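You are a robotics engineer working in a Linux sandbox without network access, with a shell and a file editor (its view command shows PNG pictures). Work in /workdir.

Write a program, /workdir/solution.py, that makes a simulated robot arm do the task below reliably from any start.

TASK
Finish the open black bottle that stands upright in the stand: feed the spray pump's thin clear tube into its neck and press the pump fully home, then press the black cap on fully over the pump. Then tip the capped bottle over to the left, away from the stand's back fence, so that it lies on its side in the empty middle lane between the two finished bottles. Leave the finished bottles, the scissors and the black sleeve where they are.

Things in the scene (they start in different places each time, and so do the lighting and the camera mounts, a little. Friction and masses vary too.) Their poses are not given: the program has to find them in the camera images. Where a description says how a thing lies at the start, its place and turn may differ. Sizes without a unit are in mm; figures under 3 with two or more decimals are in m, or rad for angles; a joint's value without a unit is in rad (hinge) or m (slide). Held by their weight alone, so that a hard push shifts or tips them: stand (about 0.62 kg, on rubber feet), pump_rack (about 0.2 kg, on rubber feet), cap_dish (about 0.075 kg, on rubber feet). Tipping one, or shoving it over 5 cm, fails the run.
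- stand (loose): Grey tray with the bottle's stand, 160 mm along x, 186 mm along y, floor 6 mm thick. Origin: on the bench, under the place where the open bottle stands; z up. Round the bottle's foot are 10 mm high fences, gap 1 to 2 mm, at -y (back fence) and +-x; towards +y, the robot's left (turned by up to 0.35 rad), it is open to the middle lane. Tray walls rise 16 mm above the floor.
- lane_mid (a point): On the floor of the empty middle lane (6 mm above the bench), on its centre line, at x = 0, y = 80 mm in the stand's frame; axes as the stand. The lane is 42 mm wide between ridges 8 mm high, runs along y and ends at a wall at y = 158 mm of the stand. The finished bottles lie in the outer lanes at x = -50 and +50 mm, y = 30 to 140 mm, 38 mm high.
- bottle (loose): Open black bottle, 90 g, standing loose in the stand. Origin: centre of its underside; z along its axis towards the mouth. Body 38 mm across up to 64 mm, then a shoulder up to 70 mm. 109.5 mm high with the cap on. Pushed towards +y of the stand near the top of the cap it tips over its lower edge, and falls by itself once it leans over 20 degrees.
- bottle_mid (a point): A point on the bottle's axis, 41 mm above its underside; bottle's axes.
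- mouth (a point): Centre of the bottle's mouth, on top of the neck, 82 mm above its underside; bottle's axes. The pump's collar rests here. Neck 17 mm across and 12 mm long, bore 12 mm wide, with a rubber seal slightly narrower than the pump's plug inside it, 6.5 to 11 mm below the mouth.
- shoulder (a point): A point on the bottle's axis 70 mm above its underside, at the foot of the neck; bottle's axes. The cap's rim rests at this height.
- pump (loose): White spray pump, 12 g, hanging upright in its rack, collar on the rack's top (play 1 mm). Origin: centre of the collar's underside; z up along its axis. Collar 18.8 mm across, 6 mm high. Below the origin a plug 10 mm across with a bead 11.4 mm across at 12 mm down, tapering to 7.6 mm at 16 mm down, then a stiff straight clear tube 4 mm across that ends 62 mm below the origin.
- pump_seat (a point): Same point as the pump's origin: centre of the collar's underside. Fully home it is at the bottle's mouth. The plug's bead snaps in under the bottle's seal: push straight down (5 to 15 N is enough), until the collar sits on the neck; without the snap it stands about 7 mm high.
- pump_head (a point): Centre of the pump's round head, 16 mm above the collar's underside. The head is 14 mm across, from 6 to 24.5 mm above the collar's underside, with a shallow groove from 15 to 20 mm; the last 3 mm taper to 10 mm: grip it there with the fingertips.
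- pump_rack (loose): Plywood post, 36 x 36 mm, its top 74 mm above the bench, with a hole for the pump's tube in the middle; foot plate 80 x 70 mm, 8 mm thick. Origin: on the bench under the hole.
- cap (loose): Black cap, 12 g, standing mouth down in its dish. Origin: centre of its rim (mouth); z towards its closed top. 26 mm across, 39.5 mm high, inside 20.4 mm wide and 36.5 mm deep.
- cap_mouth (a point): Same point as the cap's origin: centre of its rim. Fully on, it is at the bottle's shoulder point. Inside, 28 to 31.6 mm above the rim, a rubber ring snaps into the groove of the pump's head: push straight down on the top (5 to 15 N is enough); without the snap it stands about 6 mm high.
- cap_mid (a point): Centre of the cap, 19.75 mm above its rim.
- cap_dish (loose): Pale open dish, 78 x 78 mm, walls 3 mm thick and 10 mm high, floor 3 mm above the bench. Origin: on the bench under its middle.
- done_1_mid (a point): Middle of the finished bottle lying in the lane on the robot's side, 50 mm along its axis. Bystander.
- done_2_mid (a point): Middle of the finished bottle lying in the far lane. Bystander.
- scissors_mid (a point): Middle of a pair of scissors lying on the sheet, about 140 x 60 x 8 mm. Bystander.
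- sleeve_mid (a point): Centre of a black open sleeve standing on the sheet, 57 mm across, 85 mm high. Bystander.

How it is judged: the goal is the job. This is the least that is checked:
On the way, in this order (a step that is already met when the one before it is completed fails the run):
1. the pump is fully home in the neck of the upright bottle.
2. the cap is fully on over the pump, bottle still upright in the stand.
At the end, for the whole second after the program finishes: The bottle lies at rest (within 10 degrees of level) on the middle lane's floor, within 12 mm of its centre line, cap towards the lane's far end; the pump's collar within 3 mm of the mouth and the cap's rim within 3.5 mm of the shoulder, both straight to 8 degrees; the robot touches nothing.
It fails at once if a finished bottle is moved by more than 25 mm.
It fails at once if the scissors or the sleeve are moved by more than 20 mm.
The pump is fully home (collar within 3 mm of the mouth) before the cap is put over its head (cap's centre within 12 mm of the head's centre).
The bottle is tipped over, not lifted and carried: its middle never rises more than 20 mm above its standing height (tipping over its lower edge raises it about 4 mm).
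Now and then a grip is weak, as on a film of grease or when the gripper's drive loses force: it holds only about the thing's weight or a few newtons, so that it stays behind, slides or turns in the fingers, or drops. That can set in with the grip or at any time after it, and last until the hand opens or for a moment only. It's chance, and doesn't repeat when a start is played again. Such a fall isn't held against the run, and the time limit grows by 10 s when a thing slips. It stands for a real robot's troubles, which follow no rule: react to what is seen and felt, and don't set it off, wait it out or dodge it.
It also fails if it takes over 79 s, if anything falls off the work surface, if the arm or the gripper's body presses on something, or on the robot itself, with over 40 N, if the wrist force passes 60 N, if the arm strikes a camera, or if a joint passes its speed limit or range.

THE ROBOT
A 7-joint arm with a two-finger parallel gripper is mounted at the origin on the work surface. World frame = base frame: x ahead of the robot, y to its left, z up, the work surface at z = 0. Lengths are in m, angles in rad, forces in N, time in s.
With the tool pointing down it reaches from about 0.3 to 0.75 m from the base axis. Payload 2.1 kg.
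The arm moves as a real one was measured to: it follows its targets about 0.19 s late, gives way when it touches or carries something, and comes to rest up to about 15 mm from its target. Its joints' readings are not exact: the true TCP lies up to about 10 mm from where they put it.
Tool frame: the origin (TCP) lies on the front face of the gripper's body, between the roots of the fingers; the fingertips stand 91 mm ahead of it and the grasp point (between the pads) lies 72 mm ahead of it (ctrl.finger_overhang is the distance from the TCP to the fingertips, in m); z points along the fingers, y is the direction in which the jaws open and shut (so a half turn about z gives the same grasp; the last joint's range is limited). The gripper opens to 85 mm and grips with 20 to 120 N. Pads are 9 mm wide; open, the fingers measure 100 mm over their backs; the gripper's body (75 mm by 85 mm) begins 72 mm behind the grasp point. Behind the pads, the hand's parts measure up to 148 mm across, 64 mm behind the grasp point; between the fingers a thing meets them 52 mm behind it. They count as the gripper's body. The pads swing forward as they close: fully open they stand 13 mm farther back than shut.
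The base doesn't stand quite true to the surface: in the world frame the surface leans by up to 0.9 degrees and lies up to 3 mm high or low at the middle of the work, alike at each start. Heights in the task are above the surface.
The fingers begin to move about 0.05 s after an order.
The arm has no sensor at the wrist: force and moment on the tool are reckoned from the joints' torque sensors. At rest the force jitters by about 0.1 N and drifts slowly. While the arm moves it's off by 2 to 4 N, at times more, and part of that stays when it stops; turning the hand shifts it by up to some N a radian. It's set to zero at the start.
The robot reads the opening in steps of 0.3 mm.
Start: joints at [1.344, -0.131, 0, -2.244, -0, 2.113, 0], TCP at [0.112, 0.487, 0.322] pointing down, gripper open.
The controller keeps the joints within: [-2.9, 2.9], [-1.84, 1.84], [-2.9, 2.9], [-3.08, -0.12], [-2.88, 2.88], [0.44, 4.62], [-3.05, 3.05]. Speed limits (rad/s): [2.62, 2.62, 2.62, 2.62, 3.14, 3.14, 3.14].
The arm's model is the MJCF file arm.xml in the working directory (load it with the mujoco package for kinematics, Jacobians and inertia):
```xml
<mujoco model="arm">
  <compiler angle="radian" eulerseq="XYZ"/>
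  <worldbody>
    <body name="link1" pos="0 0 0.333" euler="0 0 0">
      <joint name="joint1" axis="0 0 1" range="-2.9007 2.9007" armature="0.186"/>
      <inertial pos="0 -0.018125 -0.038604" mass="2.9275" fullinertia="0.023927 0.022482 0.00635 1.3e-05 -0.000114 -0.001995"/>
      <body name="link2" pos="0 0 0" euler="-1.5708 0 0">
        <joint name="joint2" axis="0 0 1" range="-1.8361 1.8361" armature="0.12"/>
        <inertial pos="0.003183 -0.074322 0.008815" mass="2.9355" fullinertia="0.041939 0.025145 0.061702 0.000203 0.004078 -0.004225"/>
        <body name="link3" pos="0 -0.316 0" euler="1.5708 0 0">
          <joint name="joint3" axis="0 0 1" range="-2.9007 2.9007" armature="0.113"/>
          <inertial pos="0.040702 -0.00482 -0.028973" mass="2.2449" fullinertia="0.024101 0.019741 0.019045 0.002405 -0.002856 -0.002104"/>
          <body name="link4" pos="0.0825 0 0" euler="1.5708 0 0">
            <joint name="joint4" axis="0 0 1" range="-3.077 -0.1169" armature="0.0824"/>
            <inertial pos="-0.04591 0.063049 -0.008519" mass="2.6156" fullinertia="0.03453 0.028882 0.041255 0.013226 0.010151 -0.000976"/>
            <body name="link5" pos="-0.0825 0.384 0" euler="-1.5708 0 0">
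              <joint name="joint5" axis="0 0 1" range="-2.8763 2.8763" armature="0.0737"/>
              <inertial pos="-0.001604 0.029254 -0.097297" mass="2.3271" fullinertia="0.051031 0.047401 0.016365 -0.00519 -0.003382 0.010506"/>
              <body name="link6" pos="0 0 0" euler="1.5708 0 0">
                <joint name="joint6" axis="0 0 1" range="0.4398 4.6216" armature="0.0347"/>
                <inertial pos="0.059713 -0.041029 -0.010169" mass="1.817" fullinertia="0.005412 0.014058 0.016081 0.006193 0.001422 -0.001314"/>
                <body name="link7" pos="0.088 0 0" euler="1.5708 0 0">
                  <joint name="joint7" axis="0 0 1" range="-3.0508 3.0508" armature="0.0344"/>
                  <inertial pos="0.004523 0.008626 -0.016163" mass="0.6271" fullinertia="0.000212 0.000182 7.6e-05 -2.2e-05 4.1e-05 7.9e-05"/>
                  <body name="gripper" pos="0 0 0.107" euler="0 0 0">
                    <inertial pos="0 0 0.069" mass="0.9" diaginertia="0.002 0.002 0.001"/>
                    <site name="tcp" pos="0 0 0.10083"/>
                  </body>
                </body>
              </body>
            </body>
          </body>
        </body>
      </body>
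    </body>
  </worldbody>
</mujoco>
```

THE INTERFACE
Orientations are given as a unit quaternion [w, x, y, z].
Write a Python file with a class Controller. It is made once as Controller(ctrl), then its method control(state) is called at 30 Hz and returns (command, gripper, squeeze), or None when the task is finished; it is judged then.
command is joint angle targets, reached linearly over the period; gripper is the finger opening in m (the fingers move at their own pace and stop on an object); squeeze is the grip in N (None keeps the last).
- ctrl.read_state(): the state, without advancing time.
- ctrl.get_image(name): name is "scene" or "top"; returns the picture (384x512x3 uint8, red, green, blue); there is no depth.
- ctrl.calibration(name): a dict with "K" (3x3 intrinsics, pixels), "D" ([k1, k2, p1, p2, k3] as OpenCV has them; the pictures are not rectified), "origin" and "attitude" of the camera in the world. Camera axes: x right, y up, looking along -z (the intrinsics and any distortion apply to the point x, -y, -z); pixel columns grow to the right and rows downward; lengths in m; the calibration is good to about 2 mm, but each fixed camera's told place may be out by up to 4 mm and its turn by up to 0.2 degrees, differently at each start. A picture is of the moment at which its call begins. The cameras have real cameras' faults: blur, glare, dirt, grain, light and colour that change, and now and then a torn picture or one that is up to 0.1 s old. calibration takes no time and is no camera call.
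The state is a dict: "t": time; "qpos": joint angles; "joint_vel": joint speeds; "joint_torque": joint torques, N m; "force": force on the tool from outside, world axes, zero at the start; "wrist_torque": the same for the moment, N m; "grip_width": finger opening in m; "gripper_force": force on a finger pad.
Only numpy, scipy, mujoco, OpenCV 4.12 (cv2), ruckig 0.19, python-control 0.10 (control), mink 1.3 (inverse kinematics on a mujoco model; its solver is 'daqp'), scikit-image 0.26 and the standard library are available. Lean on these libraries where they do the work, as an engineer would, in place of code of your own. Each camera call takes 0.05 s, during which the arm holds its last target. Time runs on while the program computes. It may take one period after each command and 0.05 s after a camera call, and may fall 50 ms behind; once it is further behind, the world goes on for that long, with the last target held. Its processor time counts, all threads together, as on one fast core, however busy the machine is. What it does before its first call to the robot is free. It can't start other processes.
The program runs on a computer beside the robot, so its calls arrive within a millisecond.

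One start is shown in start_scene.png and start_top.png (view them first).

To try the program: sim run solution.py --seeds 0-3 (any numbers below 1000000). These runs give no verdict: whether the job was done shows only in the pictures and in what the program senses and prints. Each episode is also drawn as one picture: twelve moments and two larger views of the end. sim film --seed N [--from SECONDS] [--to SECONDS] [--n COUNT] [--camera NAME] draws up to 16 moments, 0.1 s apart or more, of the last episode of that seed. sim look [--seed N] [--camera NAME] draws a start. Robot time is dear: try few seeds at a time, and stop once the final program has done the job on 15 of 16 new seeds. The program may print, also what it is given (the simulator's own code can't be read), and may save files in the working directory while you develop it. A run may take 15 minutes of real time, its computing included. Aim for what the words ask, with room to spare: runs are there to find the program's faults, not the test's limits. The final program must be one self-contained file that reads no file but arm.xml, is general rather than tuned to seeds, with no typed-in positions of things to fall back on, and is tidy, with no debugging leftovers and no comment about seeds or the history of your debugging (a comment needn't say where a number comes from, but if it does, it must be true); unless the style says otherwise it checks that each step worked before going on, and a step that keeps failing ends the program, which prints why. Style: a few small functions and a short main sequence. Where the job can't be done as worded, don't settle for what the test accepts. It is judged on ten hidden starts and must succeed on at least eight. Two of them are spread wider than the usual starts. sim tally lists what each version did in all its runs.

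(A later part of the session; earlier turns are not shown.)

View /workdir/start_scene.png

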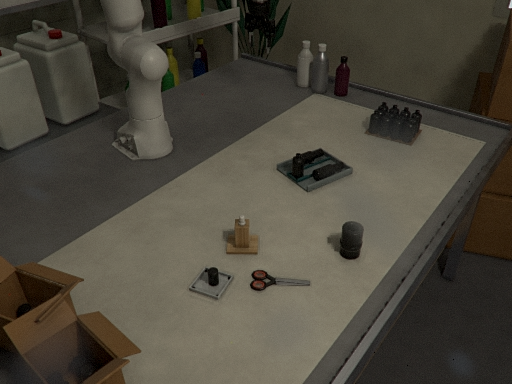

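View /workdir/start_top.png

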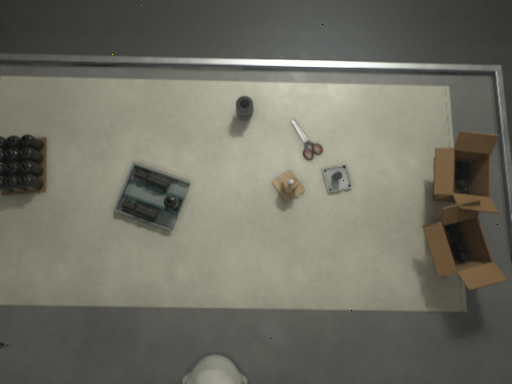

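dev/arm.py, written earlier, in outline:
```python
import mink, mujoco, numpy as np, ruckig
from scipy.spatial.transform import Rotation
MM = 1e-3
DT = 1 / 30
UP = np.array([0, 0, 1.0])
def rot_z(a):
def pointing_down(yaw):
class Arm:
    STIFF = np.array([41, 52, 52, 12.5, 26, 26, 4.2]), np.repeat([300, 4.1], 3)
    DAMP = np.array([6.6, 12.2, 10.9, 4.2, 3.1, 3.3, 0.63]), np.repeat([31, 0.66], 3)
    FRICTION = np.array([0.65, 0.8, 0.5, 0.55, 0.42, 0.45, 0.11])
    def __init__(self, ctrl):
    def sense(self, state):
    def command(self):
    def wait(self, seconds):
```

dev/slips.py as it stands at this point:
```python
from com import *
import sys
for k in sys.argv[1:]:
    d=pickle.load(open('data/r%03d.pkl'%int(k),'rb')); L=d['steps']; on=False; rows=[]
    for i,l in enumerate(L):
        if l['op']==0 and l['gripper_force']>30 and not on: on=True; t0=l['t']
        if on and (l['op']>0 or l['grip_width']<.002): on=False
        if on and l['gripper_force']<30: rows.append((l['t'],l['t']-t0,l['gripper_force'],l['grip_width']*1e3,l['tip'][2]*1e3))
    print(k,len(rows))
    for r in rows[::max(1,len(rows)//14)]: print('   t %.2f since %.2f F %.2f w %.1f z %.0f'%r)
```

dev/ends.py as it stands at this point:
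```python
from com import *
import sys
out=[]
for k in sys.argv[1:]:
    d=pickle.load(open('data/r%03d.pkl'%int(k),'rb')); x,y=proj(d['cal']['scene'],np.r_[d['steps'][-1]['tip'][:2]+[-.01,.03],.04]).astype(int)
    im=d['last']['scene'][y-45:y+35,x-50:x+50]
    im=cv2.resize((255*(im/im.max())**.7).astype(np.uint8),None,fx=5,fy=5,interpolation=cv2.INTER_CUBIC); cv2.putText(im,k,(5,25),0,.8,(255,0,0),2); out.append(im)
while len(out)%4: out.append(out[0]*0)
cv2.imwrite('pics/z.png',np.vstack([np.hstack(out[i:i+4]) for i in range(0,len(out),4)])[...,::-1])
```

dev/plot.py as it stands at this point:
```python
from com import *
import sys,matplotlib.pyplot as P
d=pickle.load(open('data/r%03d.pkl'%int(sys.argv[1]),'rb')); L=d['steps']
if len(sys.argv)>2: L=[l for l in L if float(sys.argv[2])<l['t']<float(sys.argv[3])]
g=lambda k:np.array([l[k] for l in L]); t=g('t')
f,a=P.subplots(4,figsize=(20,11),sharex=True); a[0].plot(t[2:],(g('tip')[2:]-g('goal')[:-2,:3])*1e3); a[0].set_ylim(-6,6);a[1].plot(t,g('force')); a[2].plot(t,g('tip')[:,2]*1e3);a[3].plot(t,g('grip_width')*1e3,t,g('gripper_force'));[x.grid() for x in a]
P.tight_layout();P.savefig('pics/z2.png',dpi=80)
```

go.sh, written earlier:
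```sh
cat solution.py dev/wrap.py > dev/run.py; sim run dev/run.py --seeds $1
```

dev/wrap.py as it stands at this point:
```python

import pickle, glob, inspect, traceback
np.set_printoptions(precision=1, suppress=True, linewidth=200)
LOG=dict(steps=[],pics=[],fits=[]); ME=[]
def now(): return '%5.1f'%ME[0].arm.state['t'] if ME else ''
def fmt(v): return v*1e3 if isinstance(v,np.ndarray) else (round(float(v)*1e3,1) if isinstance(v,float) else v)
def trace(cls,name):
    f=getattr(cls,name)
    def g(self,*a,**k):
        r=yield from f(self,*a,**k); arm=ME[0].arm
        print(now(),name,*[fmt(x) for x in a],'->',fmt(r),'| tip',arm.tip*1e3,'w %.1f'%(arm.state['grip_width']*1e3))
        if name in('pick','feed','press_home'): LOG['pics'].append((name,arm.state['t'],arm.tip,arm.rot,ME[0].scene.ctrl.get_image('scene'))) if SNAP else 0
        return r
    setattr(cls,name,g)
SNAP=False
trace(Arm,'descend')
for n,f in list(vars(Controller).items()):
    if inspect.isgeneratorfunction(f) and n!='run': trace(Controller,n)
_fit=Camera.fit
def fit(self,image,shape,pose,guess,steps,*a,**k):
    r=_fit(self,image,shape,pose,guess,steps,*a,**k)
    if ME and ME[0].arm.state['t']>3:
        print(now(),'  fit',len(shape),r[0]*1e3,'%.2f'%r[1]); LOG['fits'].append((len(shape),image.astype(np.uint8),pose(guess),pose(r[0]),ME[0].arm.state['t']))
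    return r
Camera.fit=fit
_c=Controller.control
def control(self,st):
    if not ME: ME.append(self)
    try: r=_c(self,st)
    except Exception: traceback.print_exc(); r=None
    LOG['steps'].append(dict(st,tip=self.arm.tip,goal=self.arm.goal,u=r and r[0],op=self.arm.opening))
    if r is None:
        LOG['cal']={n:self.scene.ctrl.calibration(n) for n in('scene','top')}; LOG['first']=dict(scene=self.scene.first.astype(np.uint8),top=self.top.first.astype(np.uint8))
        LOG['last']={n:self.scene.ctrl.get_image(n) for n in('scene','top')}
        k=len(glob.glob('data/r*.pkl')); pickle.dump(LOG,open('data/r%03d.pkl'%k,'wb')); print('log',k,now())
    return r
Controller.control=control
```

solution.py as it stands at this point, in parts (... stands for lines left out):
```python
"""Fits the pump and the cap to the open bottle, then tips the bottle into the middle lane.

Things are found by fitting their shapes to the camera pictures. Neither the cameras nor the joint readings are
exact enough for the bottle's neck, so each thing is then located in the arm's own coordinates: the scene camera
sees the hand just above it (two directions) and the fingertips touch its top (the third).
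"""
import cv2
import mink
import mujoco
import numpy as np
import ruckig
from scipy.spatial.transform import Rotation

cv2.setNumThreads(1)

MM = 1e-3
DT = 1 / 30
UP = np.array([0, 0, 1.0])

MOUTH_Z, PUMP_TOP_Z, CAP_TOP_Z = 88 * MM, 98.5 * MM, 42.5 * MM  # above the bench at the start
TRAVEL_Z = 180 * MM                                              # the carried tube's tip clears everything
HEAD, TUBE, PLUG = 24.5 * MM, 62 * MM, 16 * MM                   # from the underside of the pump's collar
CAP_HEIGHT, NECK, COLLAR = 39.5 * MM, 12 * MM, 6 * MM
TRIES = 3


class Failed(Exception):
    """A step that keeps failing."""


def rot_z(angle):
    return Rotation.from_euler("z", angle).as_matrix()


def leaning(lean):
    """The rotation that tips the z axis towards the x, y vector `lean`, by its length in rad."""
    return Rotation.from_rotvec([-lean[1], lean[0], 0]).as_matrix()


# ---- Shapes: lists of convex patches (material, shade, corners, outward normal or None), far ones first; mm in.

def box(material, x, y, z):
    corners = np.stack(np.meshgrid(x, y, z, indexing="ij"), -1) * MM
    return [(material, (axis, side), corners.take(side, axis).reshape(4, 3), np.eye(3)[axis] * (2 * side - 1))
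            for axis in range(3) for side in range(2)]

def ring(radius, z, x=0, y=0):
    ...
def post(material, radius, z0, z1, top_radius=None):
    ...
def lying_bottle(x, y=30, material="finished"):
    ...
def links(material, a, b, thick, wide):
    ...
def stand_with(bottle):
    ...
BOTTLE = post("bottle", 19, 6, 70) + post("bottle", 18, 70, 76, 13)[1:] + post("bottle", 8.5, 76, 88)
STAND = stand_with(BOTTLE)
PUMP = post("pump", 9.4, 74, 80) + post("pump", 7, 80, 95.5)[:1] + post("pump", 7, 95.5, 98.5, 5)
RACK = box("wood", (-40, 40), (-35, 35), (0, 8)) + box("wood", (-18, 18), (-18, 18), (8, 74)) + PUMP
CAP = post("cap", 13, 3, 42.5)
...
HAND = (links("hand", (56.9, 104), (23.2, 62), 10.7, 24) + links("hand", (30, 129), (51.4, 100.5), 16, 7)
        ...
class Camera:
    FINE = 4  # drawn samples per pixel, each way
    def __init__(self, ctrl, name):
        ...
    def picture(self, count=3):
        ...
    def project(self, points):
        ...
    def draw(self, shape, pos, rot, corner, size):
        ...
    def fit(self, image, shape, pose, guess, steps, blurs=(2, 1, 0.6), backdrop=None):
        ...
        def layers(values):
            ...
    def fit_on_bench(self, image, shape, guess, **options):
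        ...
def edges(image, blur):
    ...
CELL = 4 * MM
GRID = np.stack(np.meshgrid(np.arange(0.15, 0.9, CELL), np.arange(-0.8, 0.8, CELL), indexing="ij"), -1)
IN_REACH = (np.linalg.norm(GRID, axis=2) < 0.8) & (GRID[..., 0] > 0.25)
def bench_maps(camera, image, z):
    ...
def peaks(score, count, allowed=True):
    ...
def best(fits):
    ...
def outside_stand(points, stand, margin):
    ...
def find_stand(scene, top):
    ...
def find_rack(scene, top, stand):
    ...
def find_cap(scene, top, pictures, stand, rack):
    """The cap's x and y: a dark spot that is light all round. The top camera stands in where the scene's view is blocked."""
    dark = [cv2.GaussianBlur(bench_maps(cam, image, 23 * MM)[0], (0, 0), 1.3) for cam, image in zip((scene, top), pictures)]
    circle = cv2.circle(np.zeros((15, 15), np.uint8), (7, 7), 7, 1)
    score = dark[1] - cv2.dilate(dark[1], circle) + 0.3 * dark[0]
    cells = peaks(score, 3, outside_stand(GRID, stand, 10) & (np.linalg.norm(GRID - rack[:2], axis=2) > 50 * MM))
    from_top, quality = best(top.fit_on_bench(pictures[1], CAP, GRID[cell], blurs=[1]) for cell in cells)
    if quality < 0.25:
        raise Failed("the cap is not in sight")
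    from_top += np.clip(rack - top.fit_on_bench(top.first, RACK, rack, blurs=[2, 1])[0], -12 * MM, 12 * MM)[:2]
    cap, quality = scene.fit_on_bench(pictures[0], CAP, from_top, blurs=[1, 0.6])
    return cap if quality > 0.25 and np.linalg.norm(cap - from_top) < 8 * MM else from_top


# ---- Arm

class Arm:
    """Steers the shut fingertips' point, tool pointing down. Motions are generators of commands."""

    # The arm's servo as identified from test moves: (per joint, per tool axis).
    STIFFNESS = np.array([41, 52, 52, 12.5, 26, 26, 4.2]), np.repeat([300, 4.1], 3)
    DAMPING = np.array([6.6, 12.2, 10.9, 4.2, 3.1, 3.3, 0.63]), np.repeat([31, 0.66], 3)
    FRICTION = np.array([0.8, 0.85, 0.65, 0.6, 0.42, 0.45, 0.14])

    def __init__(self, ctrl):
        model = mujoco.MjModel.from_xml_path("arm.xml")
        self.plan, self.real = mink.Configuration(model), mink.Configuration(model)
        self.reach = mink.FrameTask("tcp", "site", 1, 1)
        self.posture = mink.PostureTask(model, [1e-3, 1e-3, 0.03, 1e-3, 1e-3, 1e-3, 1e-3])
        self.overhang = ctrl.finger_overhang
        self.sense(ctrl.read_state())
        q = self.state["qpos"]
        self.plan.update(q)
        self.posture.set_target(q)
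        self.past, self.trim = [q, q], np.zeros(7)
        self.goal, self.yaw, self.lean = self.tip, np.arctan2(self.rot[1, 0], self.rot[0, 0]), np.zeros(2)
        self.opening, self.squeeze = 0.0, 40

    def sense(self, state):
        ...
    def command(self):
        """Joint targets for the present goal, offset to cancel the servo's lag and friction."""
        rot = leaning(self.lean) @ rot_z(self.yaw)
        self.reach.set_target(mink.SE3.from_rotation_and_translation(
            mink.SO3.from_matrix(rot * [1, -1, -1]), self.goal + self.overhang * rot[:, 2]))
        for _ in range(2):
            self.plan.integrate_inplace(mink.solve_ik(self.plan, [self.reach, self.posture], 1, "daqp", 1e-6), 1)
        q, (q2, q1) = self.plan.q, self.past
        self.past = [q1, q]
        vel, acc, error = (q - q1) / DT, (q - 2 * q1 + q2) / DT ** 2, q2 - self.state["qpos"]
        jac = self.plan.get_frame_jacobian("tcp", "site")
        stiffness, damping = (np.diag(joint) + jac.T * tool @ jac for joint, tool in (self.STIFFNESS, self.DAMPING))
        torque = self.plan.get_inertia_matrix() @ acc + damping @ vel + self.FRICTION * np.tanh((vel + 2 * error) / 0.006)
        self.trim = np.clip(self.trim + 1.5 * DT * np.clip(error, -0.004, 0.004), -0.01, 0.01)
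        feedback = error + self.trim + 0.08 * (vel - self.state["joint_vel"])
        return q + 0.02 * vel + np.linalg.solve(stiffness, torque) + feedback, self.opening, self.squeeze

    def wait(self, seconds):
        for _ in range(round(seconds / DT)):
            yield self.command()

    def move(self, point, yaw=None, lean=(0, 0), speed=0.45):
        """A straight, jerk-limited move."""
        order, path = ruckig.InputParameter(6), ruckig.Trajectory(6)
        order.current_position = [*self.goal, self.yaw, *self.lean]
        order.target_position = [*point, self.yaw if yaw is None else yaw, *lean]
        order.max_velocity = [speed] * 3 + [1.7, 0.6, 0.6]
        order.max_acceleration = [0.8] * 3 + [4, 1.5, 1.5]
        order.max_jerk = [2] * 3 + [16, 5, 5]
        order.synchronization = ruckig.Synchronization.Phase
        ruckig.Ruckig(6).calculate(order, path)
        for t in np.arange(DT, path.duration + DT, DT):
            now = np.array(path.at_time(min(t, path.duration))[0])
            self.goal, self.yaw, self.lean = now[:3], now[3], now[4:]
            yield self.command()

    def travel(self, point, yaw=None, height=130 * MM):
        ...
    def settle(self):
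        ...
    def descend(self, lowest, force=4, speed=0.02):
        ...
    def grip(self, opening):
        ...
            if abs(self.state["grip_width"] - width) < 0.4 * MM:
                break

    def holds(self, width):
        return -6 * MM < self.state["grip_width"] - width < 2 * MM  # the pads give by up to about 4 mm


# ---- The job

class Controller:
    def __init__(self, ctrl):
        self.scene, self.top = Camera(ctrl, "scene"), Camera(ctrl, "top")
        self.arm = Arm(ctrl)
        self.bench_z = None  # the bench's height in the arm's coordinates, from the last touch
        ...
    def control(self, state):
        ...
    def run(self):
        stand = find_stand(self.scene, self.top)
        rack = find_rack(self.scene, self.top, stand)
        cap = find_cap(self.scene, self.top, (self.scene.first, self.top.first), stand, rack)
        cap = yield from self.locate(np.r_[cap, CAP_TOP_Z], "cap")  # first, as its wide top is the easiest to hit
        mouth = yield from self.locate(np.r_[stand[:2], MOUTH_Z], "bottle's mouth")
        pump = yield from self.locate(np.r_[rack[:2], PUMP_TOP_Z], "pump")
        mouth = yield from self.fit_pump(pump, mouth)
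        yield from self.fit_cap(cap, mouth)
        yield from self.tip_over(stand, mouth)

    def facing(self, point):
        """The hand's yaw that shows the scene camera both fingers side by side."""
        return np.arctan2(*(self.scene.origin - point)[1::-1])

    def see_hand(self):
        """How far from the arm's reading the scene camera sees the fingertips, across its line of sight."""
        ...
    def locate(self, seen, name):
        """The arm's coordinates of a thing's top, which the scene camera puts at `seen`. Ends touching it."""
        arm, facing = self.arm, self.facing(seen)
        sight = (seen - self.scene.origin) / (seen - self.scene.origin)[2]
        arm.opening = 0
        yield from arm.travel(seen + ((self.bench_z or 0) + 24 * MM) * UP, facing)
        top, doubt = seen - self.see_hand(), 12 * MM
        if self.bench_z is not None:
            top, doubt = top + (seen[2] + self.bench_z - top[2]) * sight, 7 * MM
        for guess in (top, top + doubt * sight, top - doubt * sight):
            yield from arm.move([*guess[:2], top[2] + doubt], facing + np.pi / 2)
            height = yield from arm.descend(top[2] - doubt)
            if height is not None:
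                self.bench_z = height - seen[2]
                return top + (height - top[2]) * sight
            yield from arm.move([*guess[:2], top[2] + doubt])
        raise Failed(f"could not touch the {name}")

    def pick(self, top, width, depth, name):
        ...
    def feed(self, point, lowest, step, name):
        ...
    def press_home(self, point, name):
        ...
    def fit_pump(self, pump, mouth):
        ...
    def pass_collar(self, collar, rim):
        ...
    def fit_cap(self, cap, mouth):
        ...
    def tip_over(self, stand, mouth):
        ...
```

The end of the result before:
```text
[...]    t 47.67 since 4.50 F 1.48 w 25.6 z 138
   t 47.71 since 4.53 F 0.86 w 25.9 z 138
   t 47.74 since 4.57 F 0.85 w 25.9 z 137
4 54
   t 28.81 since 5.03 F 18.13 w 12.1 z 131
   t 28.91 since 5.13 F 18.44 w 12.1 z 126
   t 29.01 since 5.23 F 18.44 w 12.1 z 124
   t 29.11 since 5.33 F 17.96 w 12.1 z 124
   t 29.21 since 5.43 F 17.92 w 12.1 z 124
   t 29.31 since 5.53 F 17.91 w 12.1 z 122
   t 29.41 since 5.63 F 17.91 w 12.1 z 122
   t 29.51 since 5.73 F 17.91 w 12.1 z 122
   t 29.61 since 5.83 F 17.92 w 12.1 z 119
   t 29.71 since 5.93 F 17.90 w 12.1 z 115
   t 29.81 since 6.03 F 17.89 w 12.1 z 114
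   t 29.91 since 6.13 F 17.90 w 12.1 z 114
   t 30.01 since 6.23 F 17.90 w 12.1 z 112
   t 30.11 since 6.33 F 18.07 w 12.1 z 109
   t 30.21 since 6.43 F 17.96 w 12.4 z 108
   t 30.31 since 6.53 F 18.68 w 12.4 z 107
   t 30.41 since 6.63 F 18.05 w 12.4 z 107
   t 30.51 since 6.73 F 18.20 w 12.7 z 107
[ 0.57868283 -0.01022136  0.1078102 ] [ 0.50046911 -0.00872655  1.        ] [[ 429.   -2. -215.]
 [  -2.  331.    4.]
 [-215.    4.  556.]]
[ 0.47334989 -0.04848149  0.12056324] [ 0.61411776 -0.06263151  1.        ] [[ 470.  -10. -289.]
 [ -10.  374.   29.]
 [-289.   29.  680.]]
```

```bash
cd /workdir; cat > dev/ed.py <<'E'
s=open('solution.py').read()
def rep(a,b):
    global s
    assert s.count(a)==1,(s.count(a),a)
    s=s.replace(a,b)
def between(a,b,new):
    global s
    i=s.index(a); j=s.index(b,i) if b else len(s)
    s=s[:i]+new+s[j:]
def save(): open('solution.py','w').write(s)
E
python - <<'E'
import sys; sys.path.insert(0,'dev')
from ed import *
rep("import cv2\n","from collections import namedtuple\n\nimport cv2\n")
between("MOUTH_Z,","def rot_z",'''MOUTH_Z, PUMP_TOP_Z, CAP_TOP_Z = 88 * MM, 98.5 * MM, 42.5 * MM  # above the bench at the start
COLLAR, HEAD = 6 * MM, 24.5 * MM                                 # tops of the fitted pump's parts, above the mouth
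TRIES = 4

# Width at the grip, overall length, how far below its top the fingertips hold it, its top above the mouth when
# fully home, and the level above the mouth at which its lower end first meets the bottle or the pump.
Part = namedtuple("Part", "name width length depth home entry")
PUMP = Part("pump", 14 * MM, 86.5 * MM, 16.5 * MM, HEAD, 0)
CAP = Part("cap", 26 * MM, 39.5 * MM, 26 * MM, 27.5 * MM, HEAD)


class Failed(Exception):
    """A step that keeps failing."""


class Lost(Exception):
    """The part has left the fingers."""


''')
import ed,re
head,tail=ed.s.split("# ---- Shapes:")
for n in("PUMP","CAP","RACK","STAND","HAND","BOTTLE"): tail=re.sub(r"\b%s\b"%n,n+"_SHAPE",tail)
ed.s=head+"# ---- Shapes:"+tail
rep("        self.opening, self.squeeze = 0.0, 40\n","        self.opening, self.held = 0.0, None\n")
rep('''        rot = leaning(self.lean) @''','''        if self.held and self.state["grip_width"] < self.held.width - 7 * MM:
            raise Lost
        rot = leaning(self.lean) @''')
rep("        self.trim = np.clip(",'''        at_tip = rot * [1, -1, -1] @ (jac[:3] + np.cross(jac[3:].T, self.overhang * UP).T)
        self.give = at_tip @ np.linalg.solve(stiffness, at_tip[2])  # how the fingertips yield to an upward force
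        self.trim = np.clip(''')
rep("self.opening, self.squeeze\n","self.opening, self.SQUEEZE\n")
rep("0.42, 0.45, 0.14])\n","0.42, 0.45, 0.14])\n    SQUEEZE = 40\n")
between("    def move(self","# ---- The job",'''    def follow(self, poses, speed=0.45):
        """Straight, jerk-limited legs through poses (x, y, z, yaw, lean x, lean y), with the corners rounded."""
        order, legs, start = ruckig.InputParameter(6), [], 0
        order.max_velocity = [speed] * 3 + [1.7, 0.6, 0.6]
        order.max_acceleration = [0.8] * 3 + [4, 1.5, 1.5]
        order.max_jerk = [2] * 3 + [16, 5, 5]
        order.synchronization = ruckig.Synchronization.Phase
        origin = np.r_[self.goal, self.yaw, self.lean]
        for step in np.diff([origin, *poses], axis=0):
            order.target_position, leg = step, ruckig.Trajectory(6)
            ruckig.Ruckig(6).calculate(order, leg)
            start -= min(0.3, 0.35 * leg.duration, 0.35 * legs[-1][1].duration) if legs else 0
            legs.append((start, leg))
            start += leg.duration
        for t in np.arange(DT, start + DT, DT):
            now = origin + np.sum([leg.at_time(np.clip(t - t0, 0, leg.duration))[0] for t0, leg in legs], 0)
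            self.goal, self.yaw, self.lean = now[:3], now[3], now[4:]
            yield self.command()

    def move(self, *points, yaw=None, speed=0.45):
        yield from self.follow([[*point, self.yaw if yaw is None else yaw, *self.lean] for point in points], speed)

    def travel(self, point, yaw, clear=135 * MM):
        """Up to a clear height, across, and down to the point; ends settled."""
        clear = max(clear, point[2])
        up = [[*self.goal[:2], clear, self.yaw, *self.lean]] if self.goal[2] < clear else []
        yield from self.follow(up + [[*point[:2], clear, yaw, 0, 0], [*point, yaw, 0, 0]])
        yield from self.settle()

    def settle(self):
        yield from self.wait(0.1)
        for _ in range(10):
            if np.linalg.norm(self.tip - self.goal) < 1.3 * MM and abs(self.state["joint_vel"]).max() < 0.015:
                break
            yield self.command()

    def descend(self, lowest, force=4, speed=0.025):
        """Goes straight down until it meets the force (returns the height there) or reaches `lowest` (returns None)."""
        start, unloaded, trim = self.goal, self.state["force"][2], self.trim
        level, pace, height = start[2], 0, None
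        while self.tip[2] > lowest and height is None:
            lag = self.tip[2] - level - 2 * DT * pace
            if (lag > 2 * MM and self.state["force"][2] - unloaded > force) or lag > (5 + 1.3 * force) * MM:
                height = self.tip[2]
            pace = min(pace + 0.15 * DT, speed, 0.012 + 4 * (self.tip[2] - lowest))
            level -= pace * DT
            drift = max(lag - 2 * MM, 0) * self.give[:2] / self.give[2]  # else a push would also go sideways
            self.goal = np.r_[start[:2] - drift, level]
            yield self.command()
        if self.tip[2] - level > 3 * MM:
            self.trim = trim
            yield from self.move([*start[:2], self.tip[2]])
        return height

    def grip(self, opening):
        """Sets the fingers and waits until they stand still."""
        self.opening, self.held = opening, None
        yield from self.wait(0.1)
        for _ in range(15):
            width = self.state["grip_width"]
            yield from self.wait(0.07)
            if abs(self.state["grip_width"] - width) < 0.4 * MM:
                break


''')
between("        mouth = yield from self.fit_pump(","    def facing(",'''        mouth = yield from self.install(PUMP, pump, mouth, self.push_plug)
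        mouth = yield from self.install(CAP, cap, mouth, self.push_cap)
        yield from self.tip_over(stand, mouth)

''')
between("    def pick(","",'''    def install(self, part, top, mouth, push):
        """Takes a part from `top` and presses it home on the bottle. Returns the mouth's place as the part found it."""
        on_bottle = False
        for _ in range(TRIES):
            try:
                yield from self.grasp(part, top)
                if not on_bottle:
                    yield from self.enter(part, mouth)
                    on_bottle = True
                yield from push(mouth[2])
            except Lost:
                print(f"The {part.name} slipped out of the fingers.")
                self.arm.held = None
            if on_bottle:
                mouth = np.r_[self.arm.goal[:2], mouth[2]]
                gap = yield from self.press(part, mouth)
                if gap < 1.5 * MM:
                    return mouth
                top = mouth + (part.home + gap) * UP
        raise Failed(f"the {part.name} does not go home")

    def grasp(self, part, top):
        """Grips an upright part. The jaws shut along the camera's line of sight, where its place is least sure."""
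        arm, yaw = self.arm, self.facing(top) + np.pi / 2
        if np.linalg.norm(top[:2] - arm.goal[:2]) > 20 * MM:
            arm.opening = part.width + 20 * MM
            yield from arm.travel(top + 5 * MM * UP, yaw)
        else:
            yield from arm.move(top + 5 * MM * UP, yaw=yaw)
            yield from arm.grip(part.width + 20 * MM)
        yield from arm.move(top - part.depth * UP, speed=0.08)
        yield from arm.settle()
        yield from arm.grip(0)
        arm.held = part

    def feed(self, lowest, step, tries):
        """Lowers what is held to `lowest`, trying round about wherever it catches on an edge. Returns whether it went."""
        arm, start = self.arm, self.arm.goal
        for offset in ((0, 1), (0, -1), (1, 0), (-1, 0), (1, 1), (-1, -1), (-1, 1), (1, -1), (0, 0))[:tries]:
            height = yield from arm.descend(lowest, 3, 0.03)
            if height is None:
                return True
            aside = start + rot_z(arm.yaw)[:, :2] @ offset * step
            yield from arm.move([*arm.goal[:2], height + 4 * MM], [*aside[:2], height + 4 * MM])
            yield from arm.settle()
        return False

    def enter(self, part, mouth):
        """Carries the part over and starts it: the tube into the neck, or the cap over the pump's head."""
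        arm, meet = self.arm, mouth + (part.entry + part.length - part.depth) * UP
        yield from arm.travel(meet + 12 * MM * UP, self.facing(mouth) + np.pi / 2, meet[2] + 20 * MM)
        if not (yield from self.feed(meet[2] - 5 * MM, 4 * MM, 9)):
            raise Failed(f"the {part.name} does not find its way on to the bottle")

    def push_plug(self, mouth_z):
        """Pushes the held pump's plug into the neck and through the seal."""
        home = mouth_z + PUMP.home - PUMP.depth
        yield from self.arm.descend(home + 21 * MM, speed=0.06)
        if (yield from self.feed(home + 12 * MM, 2.5 * MM, 5)):
            yield from self.arm.descend(home - 2 * MM, 17)

    def push_cap(self, mouth_z):
        """Pushes the held cap past the pump's collar, which it clears by under 1 mm, and on to the head's groove.

        If the rim lands on the collar, the cap is tilted so that one side hooks down past it, then swept across,
        which draws the loose bottle into line, and straightened on the way down.
        """
        arm, rim = self.arm, CAP.length - CAP.depth
        yield from arm.descend(mouth_z + COLLAR + rim - 4 * MM, 3)
        collar = np.r_[arm.goal[:2], arm.tip[2] - rim]
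        for turn in (0, np.pi / 2, np.pi):
            if arm.tip[2] - rim < max(collar[2], mouth_z + COLLAR) - 3.5 * MM:
                yield from arm.descend(mouth_z + CAP.home - CAP.depth - 2 * MM, 17)
                return
            way = rot_z(arm.yaw + turn)[:2, 0]
            for along, height, tilt in ((0, 3, 0), (-8, 4, 0.19), (-8, -2, 0.19), (7, -3.5, 0.19), (0, -7, 0)):
                tip = collar + np.r_[along * way, height] * MM + rim * leaning(-tilt * way)[:, 2]
                yield from arm.follow([[*tip, arm.yaw, *(-tilt * way)]], 0.04)
            yield from arm.wait(0.1)

    def press(self, part, mouth):
        """Lets go, feels for the part's top and presses on it if only the snap is missing. Returns how high it stands."""
        arm, home = self.arm, mouth + part.home * UP
        yield from arm.grip(part.width + 10 * MM)
        yield from arm.follow([[*home[:2], max(arm.tip[2] + part.depth, home[2] + 7 * MM) + 7 * MM, arm.yaw, 0, 0]])
        yield from arm.grip(0)
        for force in (5, 20, 28):
            height = yield from arm.descend(home[2] - 5 * MM, force)
            if height is None or height < home[2] - 2 * MM:
                raise Failed(f"the {part.name} is not on the bottle")
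            if not 1.5 * MM < height - home[2] < 11 * MM:
                break
        return height - home[2]

    def tip_over(self, stand, mouth):
        arm, lane = self.arm, rot_z(stand[2])[:, 1]
        cap_top = mouth + CAP.home * UP
        behind = cap_top - 28 * MM * lane
        yield from arm.move(arm.goal + 8 * MM * UP)
        yield from arm.move(behind + 8 * MM * UP, behind - 10 * MM * UP, yaw=stand[2] + np.pi / 2)
        yield from arm.move(cap_top + 35 * MM * lane - 10 * MM * UP, speed=0.045)
        yield from arm.move(arm.goal + 80 * MM * UP)
        yield from arm.wait(0.3)
''')
rep("top[2] + doubt], facing + np.pi / 2)","top[2] + doubt], yaw=facing + np.pi / 2)")
rep("seen[2] + self.bench_z - top[2]) * sight, 7 * MM","seen[2] + self.bench_z - top[2]) * sight, 6 * MM")
save()
E
sed -i "s/^def fmt(v): return /def fmt(v): return v.name if hasattr(v,'entry') else '' if callable(v) else /" dev/wrap.py; sed -i 's/S.STAND,/S.STAND_SHAPE,/; s/S.RACK,/S.RACK_SHAPE,/; s/S.CAP,/S.CAP_SHAPE,/' dev/t3.py
sh dev/go.sh 6-9 | sed 's/| tip//'; python dev/slips.py 5 6 7 8; python dev/ends.py 5 6 7 8; python dev/plot.py 5
```

View /workdir/pics/z.png

View /workdir/pics/z2.png

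```text
seed 6: ran (54.69 s, 1.18 s of it while the program computed)
  peaks (forces smoothed over 0.04 s; joint_speed as a share of its limit): {'wrist_N': 14.43, 'joint_speed': 0.68}
  printed:
      5.6   fit 14 [ 4.4 -2.3] 0.54
      8.2 descend 28.7 -> 49.3  [ 525.6 -451.6   49.6] w -0.0
      8.2 locate [ 528.3 -448.1   42.5] cap -> [ 532.7 -457.    49.3]  [ 525.6 -451.6   49.6] w -0.0
     11.6   fit 14 [-2.7 -2.2] 0.74
     14.2 descend 88.8 -> 94.6  [440.6 -60.9  94.8] w 0.0
     14.2 locate [428.3 -51.5  88. ] bottle's mouth -> [439.7 -60.7  94.6]  [440.6 -60.9  94.8] w 0.0
     17.0   fit 14 [-1.5 -2.3] 0.53
     19.8 descend 99.1 -> 103.5  [ 639.5 -105.9  103.9] w 0.0
     19.8 locate [630.7 -96.3  98.5] pump -> [ 637.9 -104.3  103.5]  [ 639.5 -105.9  103.9] w 0.0
     21.8 grasp pump [ 637.9 -104.3  103.5] -> None  [ 638.3 -104.4   86.7] w 11.0
     25.4 descend 159.6 3 30.0 -> None  [438.9 -60.6 159.3] w 11.0
     25.4 feed 159.6 4.0 9 -> True  [438.9 -60.6 159.3] w 11.0
     25.4 enter pump [439.7 -60.7  94.6] -> None  [438.9 -60.6 159.3] w 11.0
     26.4 descend 123.6 -> None  [439.8 -60.8 123.2] w 11.0
     26.9 descend 114.6 3 30.0 -> None  [439.7 -60.8 114.5] w 11.0
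     26.9 feed 114.6 2.5 5 -> True  [439.7 -60.8 114.5] w 11.0
     28.1 descend 100.6 17 -> 101.4  [439.1 -60.4 102.4] w 11.0
     28.1 push_plug 94.6 -> None  [439.1 -60.4 102.4] w 11.0
     30.7 descend 114.1 5 -> 119.3  [440.2 -60.5 119.3] w 0.0
     30.7 press pump [439.7 -60.7  94.6] -> 0.2  [440.2 -60.5 119.3] w 0.0
     30.7 install pump [ 637.9 -104.3  103.5] [439.7 -60.7  94.6]  -> [439.7 -60.7  94.6]  [440.2 -60.5 119.3] w 0.0
     35.4 grasp cap [ 532.7 -457.    49.3] -> None  [ 533.1 -457.6   24.4] w 23.9
     39.4 descend 127.6 3 30.0 -> None  [439.  -61.4 127.3] w 23.9
     39.4 feed 127.6 4.0 9 -> True  [439.  -61.4 127.3] w 23.9
     39.4 enter cap [439.7 -60.7  94.6] -> None  [439.  -61.4 127.3] w 23.9
     40.6 descend 110.1 3 -> 114.6  [439.4 -61.  114.2] w 23.9
     45.3 descend 94.1 17 -> 96.8  [439.5 -60.   97.6] w 23.9
     45.3 push_cap 94.6 -> None  [439.5 -60.   97.6] w 23.9
     48.1 descend 117.1 5 -> 122.3  [440.1 -60.5 122.3] w -0.0
     48.1 press cap [439.7 -60.7  94.6] -> 0.2  [440.1 -60.5 122.3] w -0.0
     48.1 install cap [ 532.7 -457.    49.3] [439.7 -60.7  94.6]  -> [439.7 -60.7  94.6]  [440.1 -60.5 122.3] w -0.0
     53.3 tip_over [428.3 -51.5 -82.9] [439.7 -60.7  94.6] -> None  [441.9 -26.1 192.2] w 0.0
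    log 8  53.3
seed 7: ran (54.27 s, 1.28 s of it while the program computed)
  peaks (forces smoothed over 0.04 s; joint_speed as a share of its limit): {'wrist_N': 21.44, 'joint_speed': 0.69}
  printed:
      5.3   fit 14 [ 1.3 -4.7] 0.55
      7.8 descend 26.7 -> 49.1  [ 497.  -288.5   49.3] w -0.0
      7.8 locate [ 496.6 -285.6   42.5] cap -> [ 506.3 -297.5   49.1]  [ 497.  -288.5   49.3] w -0.0
     11.0   fit 14 [-3.  -3.2] 0.67
     13.7 descend 88.6 -> 93.5  [566.1  62.8  93.6] w -0.0
     13.7 locate [553.9  75.7  88. ] bottle's mouth -> [564.5  64.4  93.5]  [566.1  62.8  93.6] w -0.0
     16.3   fit 14 [-0.6 -4.1] 0.63
     19.0 descend 98.0 -> 104.2  [ 551.3 -132.8  104.5] w 0.0
     19.0 locate [ 541.1 -121.2   98.5] pump -> [ 551.1 -133.2  104.2]  [ 551.3 -132.8  104.5] w 0.0
     21.0 grasp pump [ 551.1 -133.2  104.2] -> None  [ 551.8 -133.1   87.4] w 11.0
     24.5 descend 158.5 3 30.0 -> None  [564.1  63.8 157.8] w 11.0
     24.5 feed 158.5 4.0 9 -> True  [564.1  63.8 157.8] w 11.0
     24.5 enter pump [564.5  64.4  93.5] -> None  [564.1  63.8 157.8] w 11.0
     25.5 descend 122.5 -> None  [564.7  63.9 122.4] w 11.0
     26.0 descend 113.5 3 30.0 -> None  [564.6  63.9 113.4] w 11.0
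     26.0 feed 113.5 2.5 5 -> True  [564.6  63.9 113.4] w 11.0
     27.8 descend 99.5 17 -> 100.4  [564.   65.2 101.2] w 11.0
     27.8 push_plug 93.5 -> None  [564.   65.2 101.2] w 11.0
     30.5 descend 113.0 5 -> 118.0  [564.6  64.6 118.2] w 0.0
     30.5 press pump [564.5  64.4  93.5] -> 0.0  [564.6  64.6 118.2] w 0.0
     30.5 install pump [ 551.1 -133.2  104.2] [564.5  64.4  93.5]  -> [564.5  64.4  93.5]  [564.6  64.6 118.2] w 0.0
     34.8 grasp cap [ 506.3 -297.5   49.1] -> None  [ 507.  -297.5   23.5] w 24.2
     38.8 descend 126.5 3 30.0 -> None  [564.   63.8 125.9] w 24.2
     38.8 feed 126.5 4.0 9 -> True  [564.   63.8 125.9] w 24.2
     38.8 enter cap [564.5  64.4  93.5] -> None  [564.   63.8 125.9] w 24.2
     40.0 descend 109.0 3 -> 113.3  [564.7  64.4 113.7] w 24.2
     44.8 descend 93.0 17 -> 95.7  [564.1  65.4  96.2] w 24.2
     44.8 push_cap 93.5 -> None  [564.1  65.4  96.2] w 24.2
     47.6 descend 116.0 5 -> 121.2  [564.7  64.4 121.2] w -0.0
     47.6 press cap [564.5  64.4  93.5] -> 0.2  [564.7  64.4 121.2] w -0.0
     47.6 install cap [ 506.3 -297.5   49.1] [564.5  64.4  93.5]  -> [564.5  64.4  93.5]  [564.7  64.4 121.2] w -0.0
     52.9 tip_over [ 553.9   75.7 -196.9] [564.5  64.4  93.5] -> None  [571.4  98.5 190.1] w 0.0
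    log 7  52.9
seed 8: ran (54.93 s, 1.62 s of it while the program computed)
  peaks (forces smoothed over 0.04 s; joint_speed as a share of its limit): {'wrist_N': 13.88, 'joint_speed': 0.67}
  printed:
      5.5   fit 14 [3.4 2.7] 0.63
      8.3 descend 32.8 -> 48.6  [ 491.2 -199.3   48.9] w 0.0
      8.3 locate [ 494.7 -198.8   42.5] cap -> [ 494.7 -203.2   48.6]  [ 491.2 -199.3   48.9] w 0.0
     11.3   fit 14 [0.6 4.1] 0.69
     14.1 descend 88.1 -> 93.4  [578.4  26.   93.7] w -0.0
     14.1 locate [577.7  28.4  88. ] bottle's mouth -> [577.7  27.3  93.4]  [578.4  26.   93.7] w -0.0
     17.1   fit 14 [6.6 2.1] 0.66
     19.7 descend 97.9 -> 105.8  [ 433.8 -357.6  106.2] w 0.0
     19.7 locate [ 435.6 -352.2   98.5] pump -> [ 435.8 -359.6  105.8]  [ 433.8 -357.6  106.2] w 0.0
     21.7 grasp pump [ 435.8 -359.6  105.8] -> None  [ 435.6 -359.1   88.6] w 11.0
     25.9 descend 158.4 3 30.0 -> None  [577.   26.2 158.4] w 11.0
     25.9 feed 158.4 4.0 9 -> True  [577.   26.2 158.4] w 11.0
     25.9 enter pump [577.7  27.3  93.4] -> None  [577.   26.2 158.4] w 11.0
     26.9 descend 122.4 -> None  [577.8  26.6 122.4] w 11.0
     27.3 descend 113.4 3 30.0 -> None  [577.5  26.8 112.8] w 11.0
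     27.3 feed 113.4 2.5 5 -> True  [577.5  26.8 112.8] w 11.0
     28.8 descend 99.4 17 -> 99.6  [576.8  28.5 100.6] w 11.0
     28.8 push_plug 93.4 -> None  [576.8  28.5 100.6] w 11.0
     31.5 descend 112.9 5 -> 118.0  [577.8  27.6 118.1] w 0.0
     31.5 press pump [577.7  27.3  93.4] -> 0.0  [577.8  27.6 118.1] w 0.0
     31.5 install pump [ 435.8 -359.6  105.8] [577.7  27.3  93.4]  -> [577.7  27.3  93.4]  [577.8  27.6 118.1] w 0.0
     35.5 grasp cap [ 494.7 -203.2   48.6] -> None  [ 495.6 -203.2   22.9] w 24.2
     39.3 descend 126.4 3 30.0 -> None  [577.1  26.8 125.8] w 24.2
     39.3 feed 126.4 4.0 9 -> True  [577.1  26.8 125.8] w 24.2
     39.3 enter cap [577.7  27.3  93.4] -> None  [577.1  26.8 125.8] w 24.2
     40.5 descend 108.9 3 -> 112.5  [578.   27.2 112.1] w 24.2
     45.3 descend 92.9 17 -> 94.7  [577.1  28.2  95.4] w 24.2
     45.3 push_cap 93.4 -> None  [577.1  28.2  95.4] w 24.2
     48.1 descend 115.9 5 -> 121.2  [577.8  27.2 121.3] w 0.0
     48.1 press cap [577.7  27.3  93.4] -> 0.2  [577.8  27.2 121.3] w 0.0
     48.1 install cap [ 494.7 -203.2   48.6] [577.7  27.3  93.4]  -> [577.7  27.3  93.4]  [577.8  27.2 121.3] w 0.0
     53.5 tip_over [577.7  28.4 198.7] [577.7  27.3  93.4] -> None  [570.7  61.6 190.7] w 0.0
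    log 6  53.5
seed 9: ran (52.55 s, 0.8 s of it while the program computed)
  peaks (forces smoothed over 0.04 s; joint_speed as a share of its limit): {'wrist_N': 12.81, 'joint_speed': 0.66}
  printed:
      4.5   fit 14 [-1.3 -6.4] 0.64
      7.0 descend 25.3 -> 47.8  [ 624.4 -130.    48. ] w -0.0
      7.0 locate [ 620.9 -127.7   42.5] cap -> [ 632.  -140.6   47.8]  [ 624.4 -130.    48. ] w -0.0
     10.0   fit 14 [-4.2 -5.2] 0.67
     12.7 descend 87.3 -> 93.9  [516.8  51.9  94. ] w -0.0
     12.7 locate [502.1  64.5  88. ] bottle's mouth -> [516.9  51.   93.9]  [516.8  51.9  94. ] w -0.0
     15.4   fit 14 [ 0.9 -5.3] 0.61
     18.0 descend 98.4 -> 105.8  [ 395.7 -220.2  106.1] w 0.0
     18.0 locate [ 382.5 -207.6   98.5] pump -> [ 396.7 -222.   105.8]  [ 395.7 -220.2  106.1] w 0.0
     20.1 grasp pump [ 396.7 -222.   105.8] -> None  [ 396.8 -222.1   89.2] w 11.0
     23.9 descend 158.9 3 30.0 -> None  [516.3  50.4 158.9] w 11.0
     23.9 feed 158.9 4.0 9 -> True  [516.3  50.4 158.9] w 11.0
     23.9 enter pump [516.9  51.   93.9] -> None  [516.3  50.4 158.9] w 11.0
     24.9 descend 122.9 -> None  [517.   50.4 122.5] w 11.0
     25.3 descend 113.9 3 30.0 -> None  [516.7  50.5 113.1] w 11.0
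     25.3 feed 113.9 2.5 5 -> True  [516.7  50.5 113.1] w 11.0
     26.6 descend 99.9 17 -> 100.8  [516.2  51.6 101.5] w 11.0
     26.6 push_plug 93.9 -> None  [516.2  51.6 101.5] w 11.0
     29.3 descend 113.4 5 -> 118.4  [517.   51.3 118.6] w -0.0
     29.3 press pump [516.9  51.   93.9] -> 0.0  [517.   51.3 118.6] w -0.0
     29.3 install pump [ 396.7 -222.   105.8] [516.9  51.   93.9]  -> [516.9  51.   93.9]  [517.   51.3 118.6] w -0.0
     33.2 grasp cap [ 632.  -140.6   47.8] -> None  [ 632.6 -141.1   22.5] w 24.2
     36.9 descend 126.9 3 30.0 -> None  [516.3  51.  126.8] w 24.2
     36.9 feed 126.9 4.0 9 -> True  [516.3  51.  126.8] w 24.2
     36.9 enter cap [516.9  51.   93.9] -> None  [516.3  51.  126.8] w 24.2
     38.2 descend 109.4 3 -> 112.4  [516.9  51.  112.7] w 24.2
     42.9 descend 93.4 17 -> 96.0  [516.4  51.8  96.5] w 24.2
     42.9 push_cap 93.9 -> None  [516.4  51.8  96.5] w 24.2
     45.7 descend 116.4 5 -> 121.5  [517.   51.2 121.6] w -0.0
     45.7 press cap [516.9  51.   93.9] -> 0.1  [517.   51.2 121.6] w -0.0
     45.7 install cap [ 632.  -140.6   47.8] [516.9  51.   93.9]  -> [516.9  51.   93.9]  [517.   51.2 121.6] w -0.0
     51.1 tip_over [502.1  64.5 192.5] [516.9  51.   93.9] -> None  [510.2  85.  191.4] w 0.0
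    log 5  51.1
seed 6 drawn, picture: /workdir/pics/film_25_6.png
seed 7 drawn, picture: /workdir/pics/film_25_7.png
seed 8 drawn, picture: /workdir/pics/film_25_8.png
seed 9 drawn, picture: /workdir/pics/film_25_9.png
4 run
5 0
6 0
7 0
8 0
```

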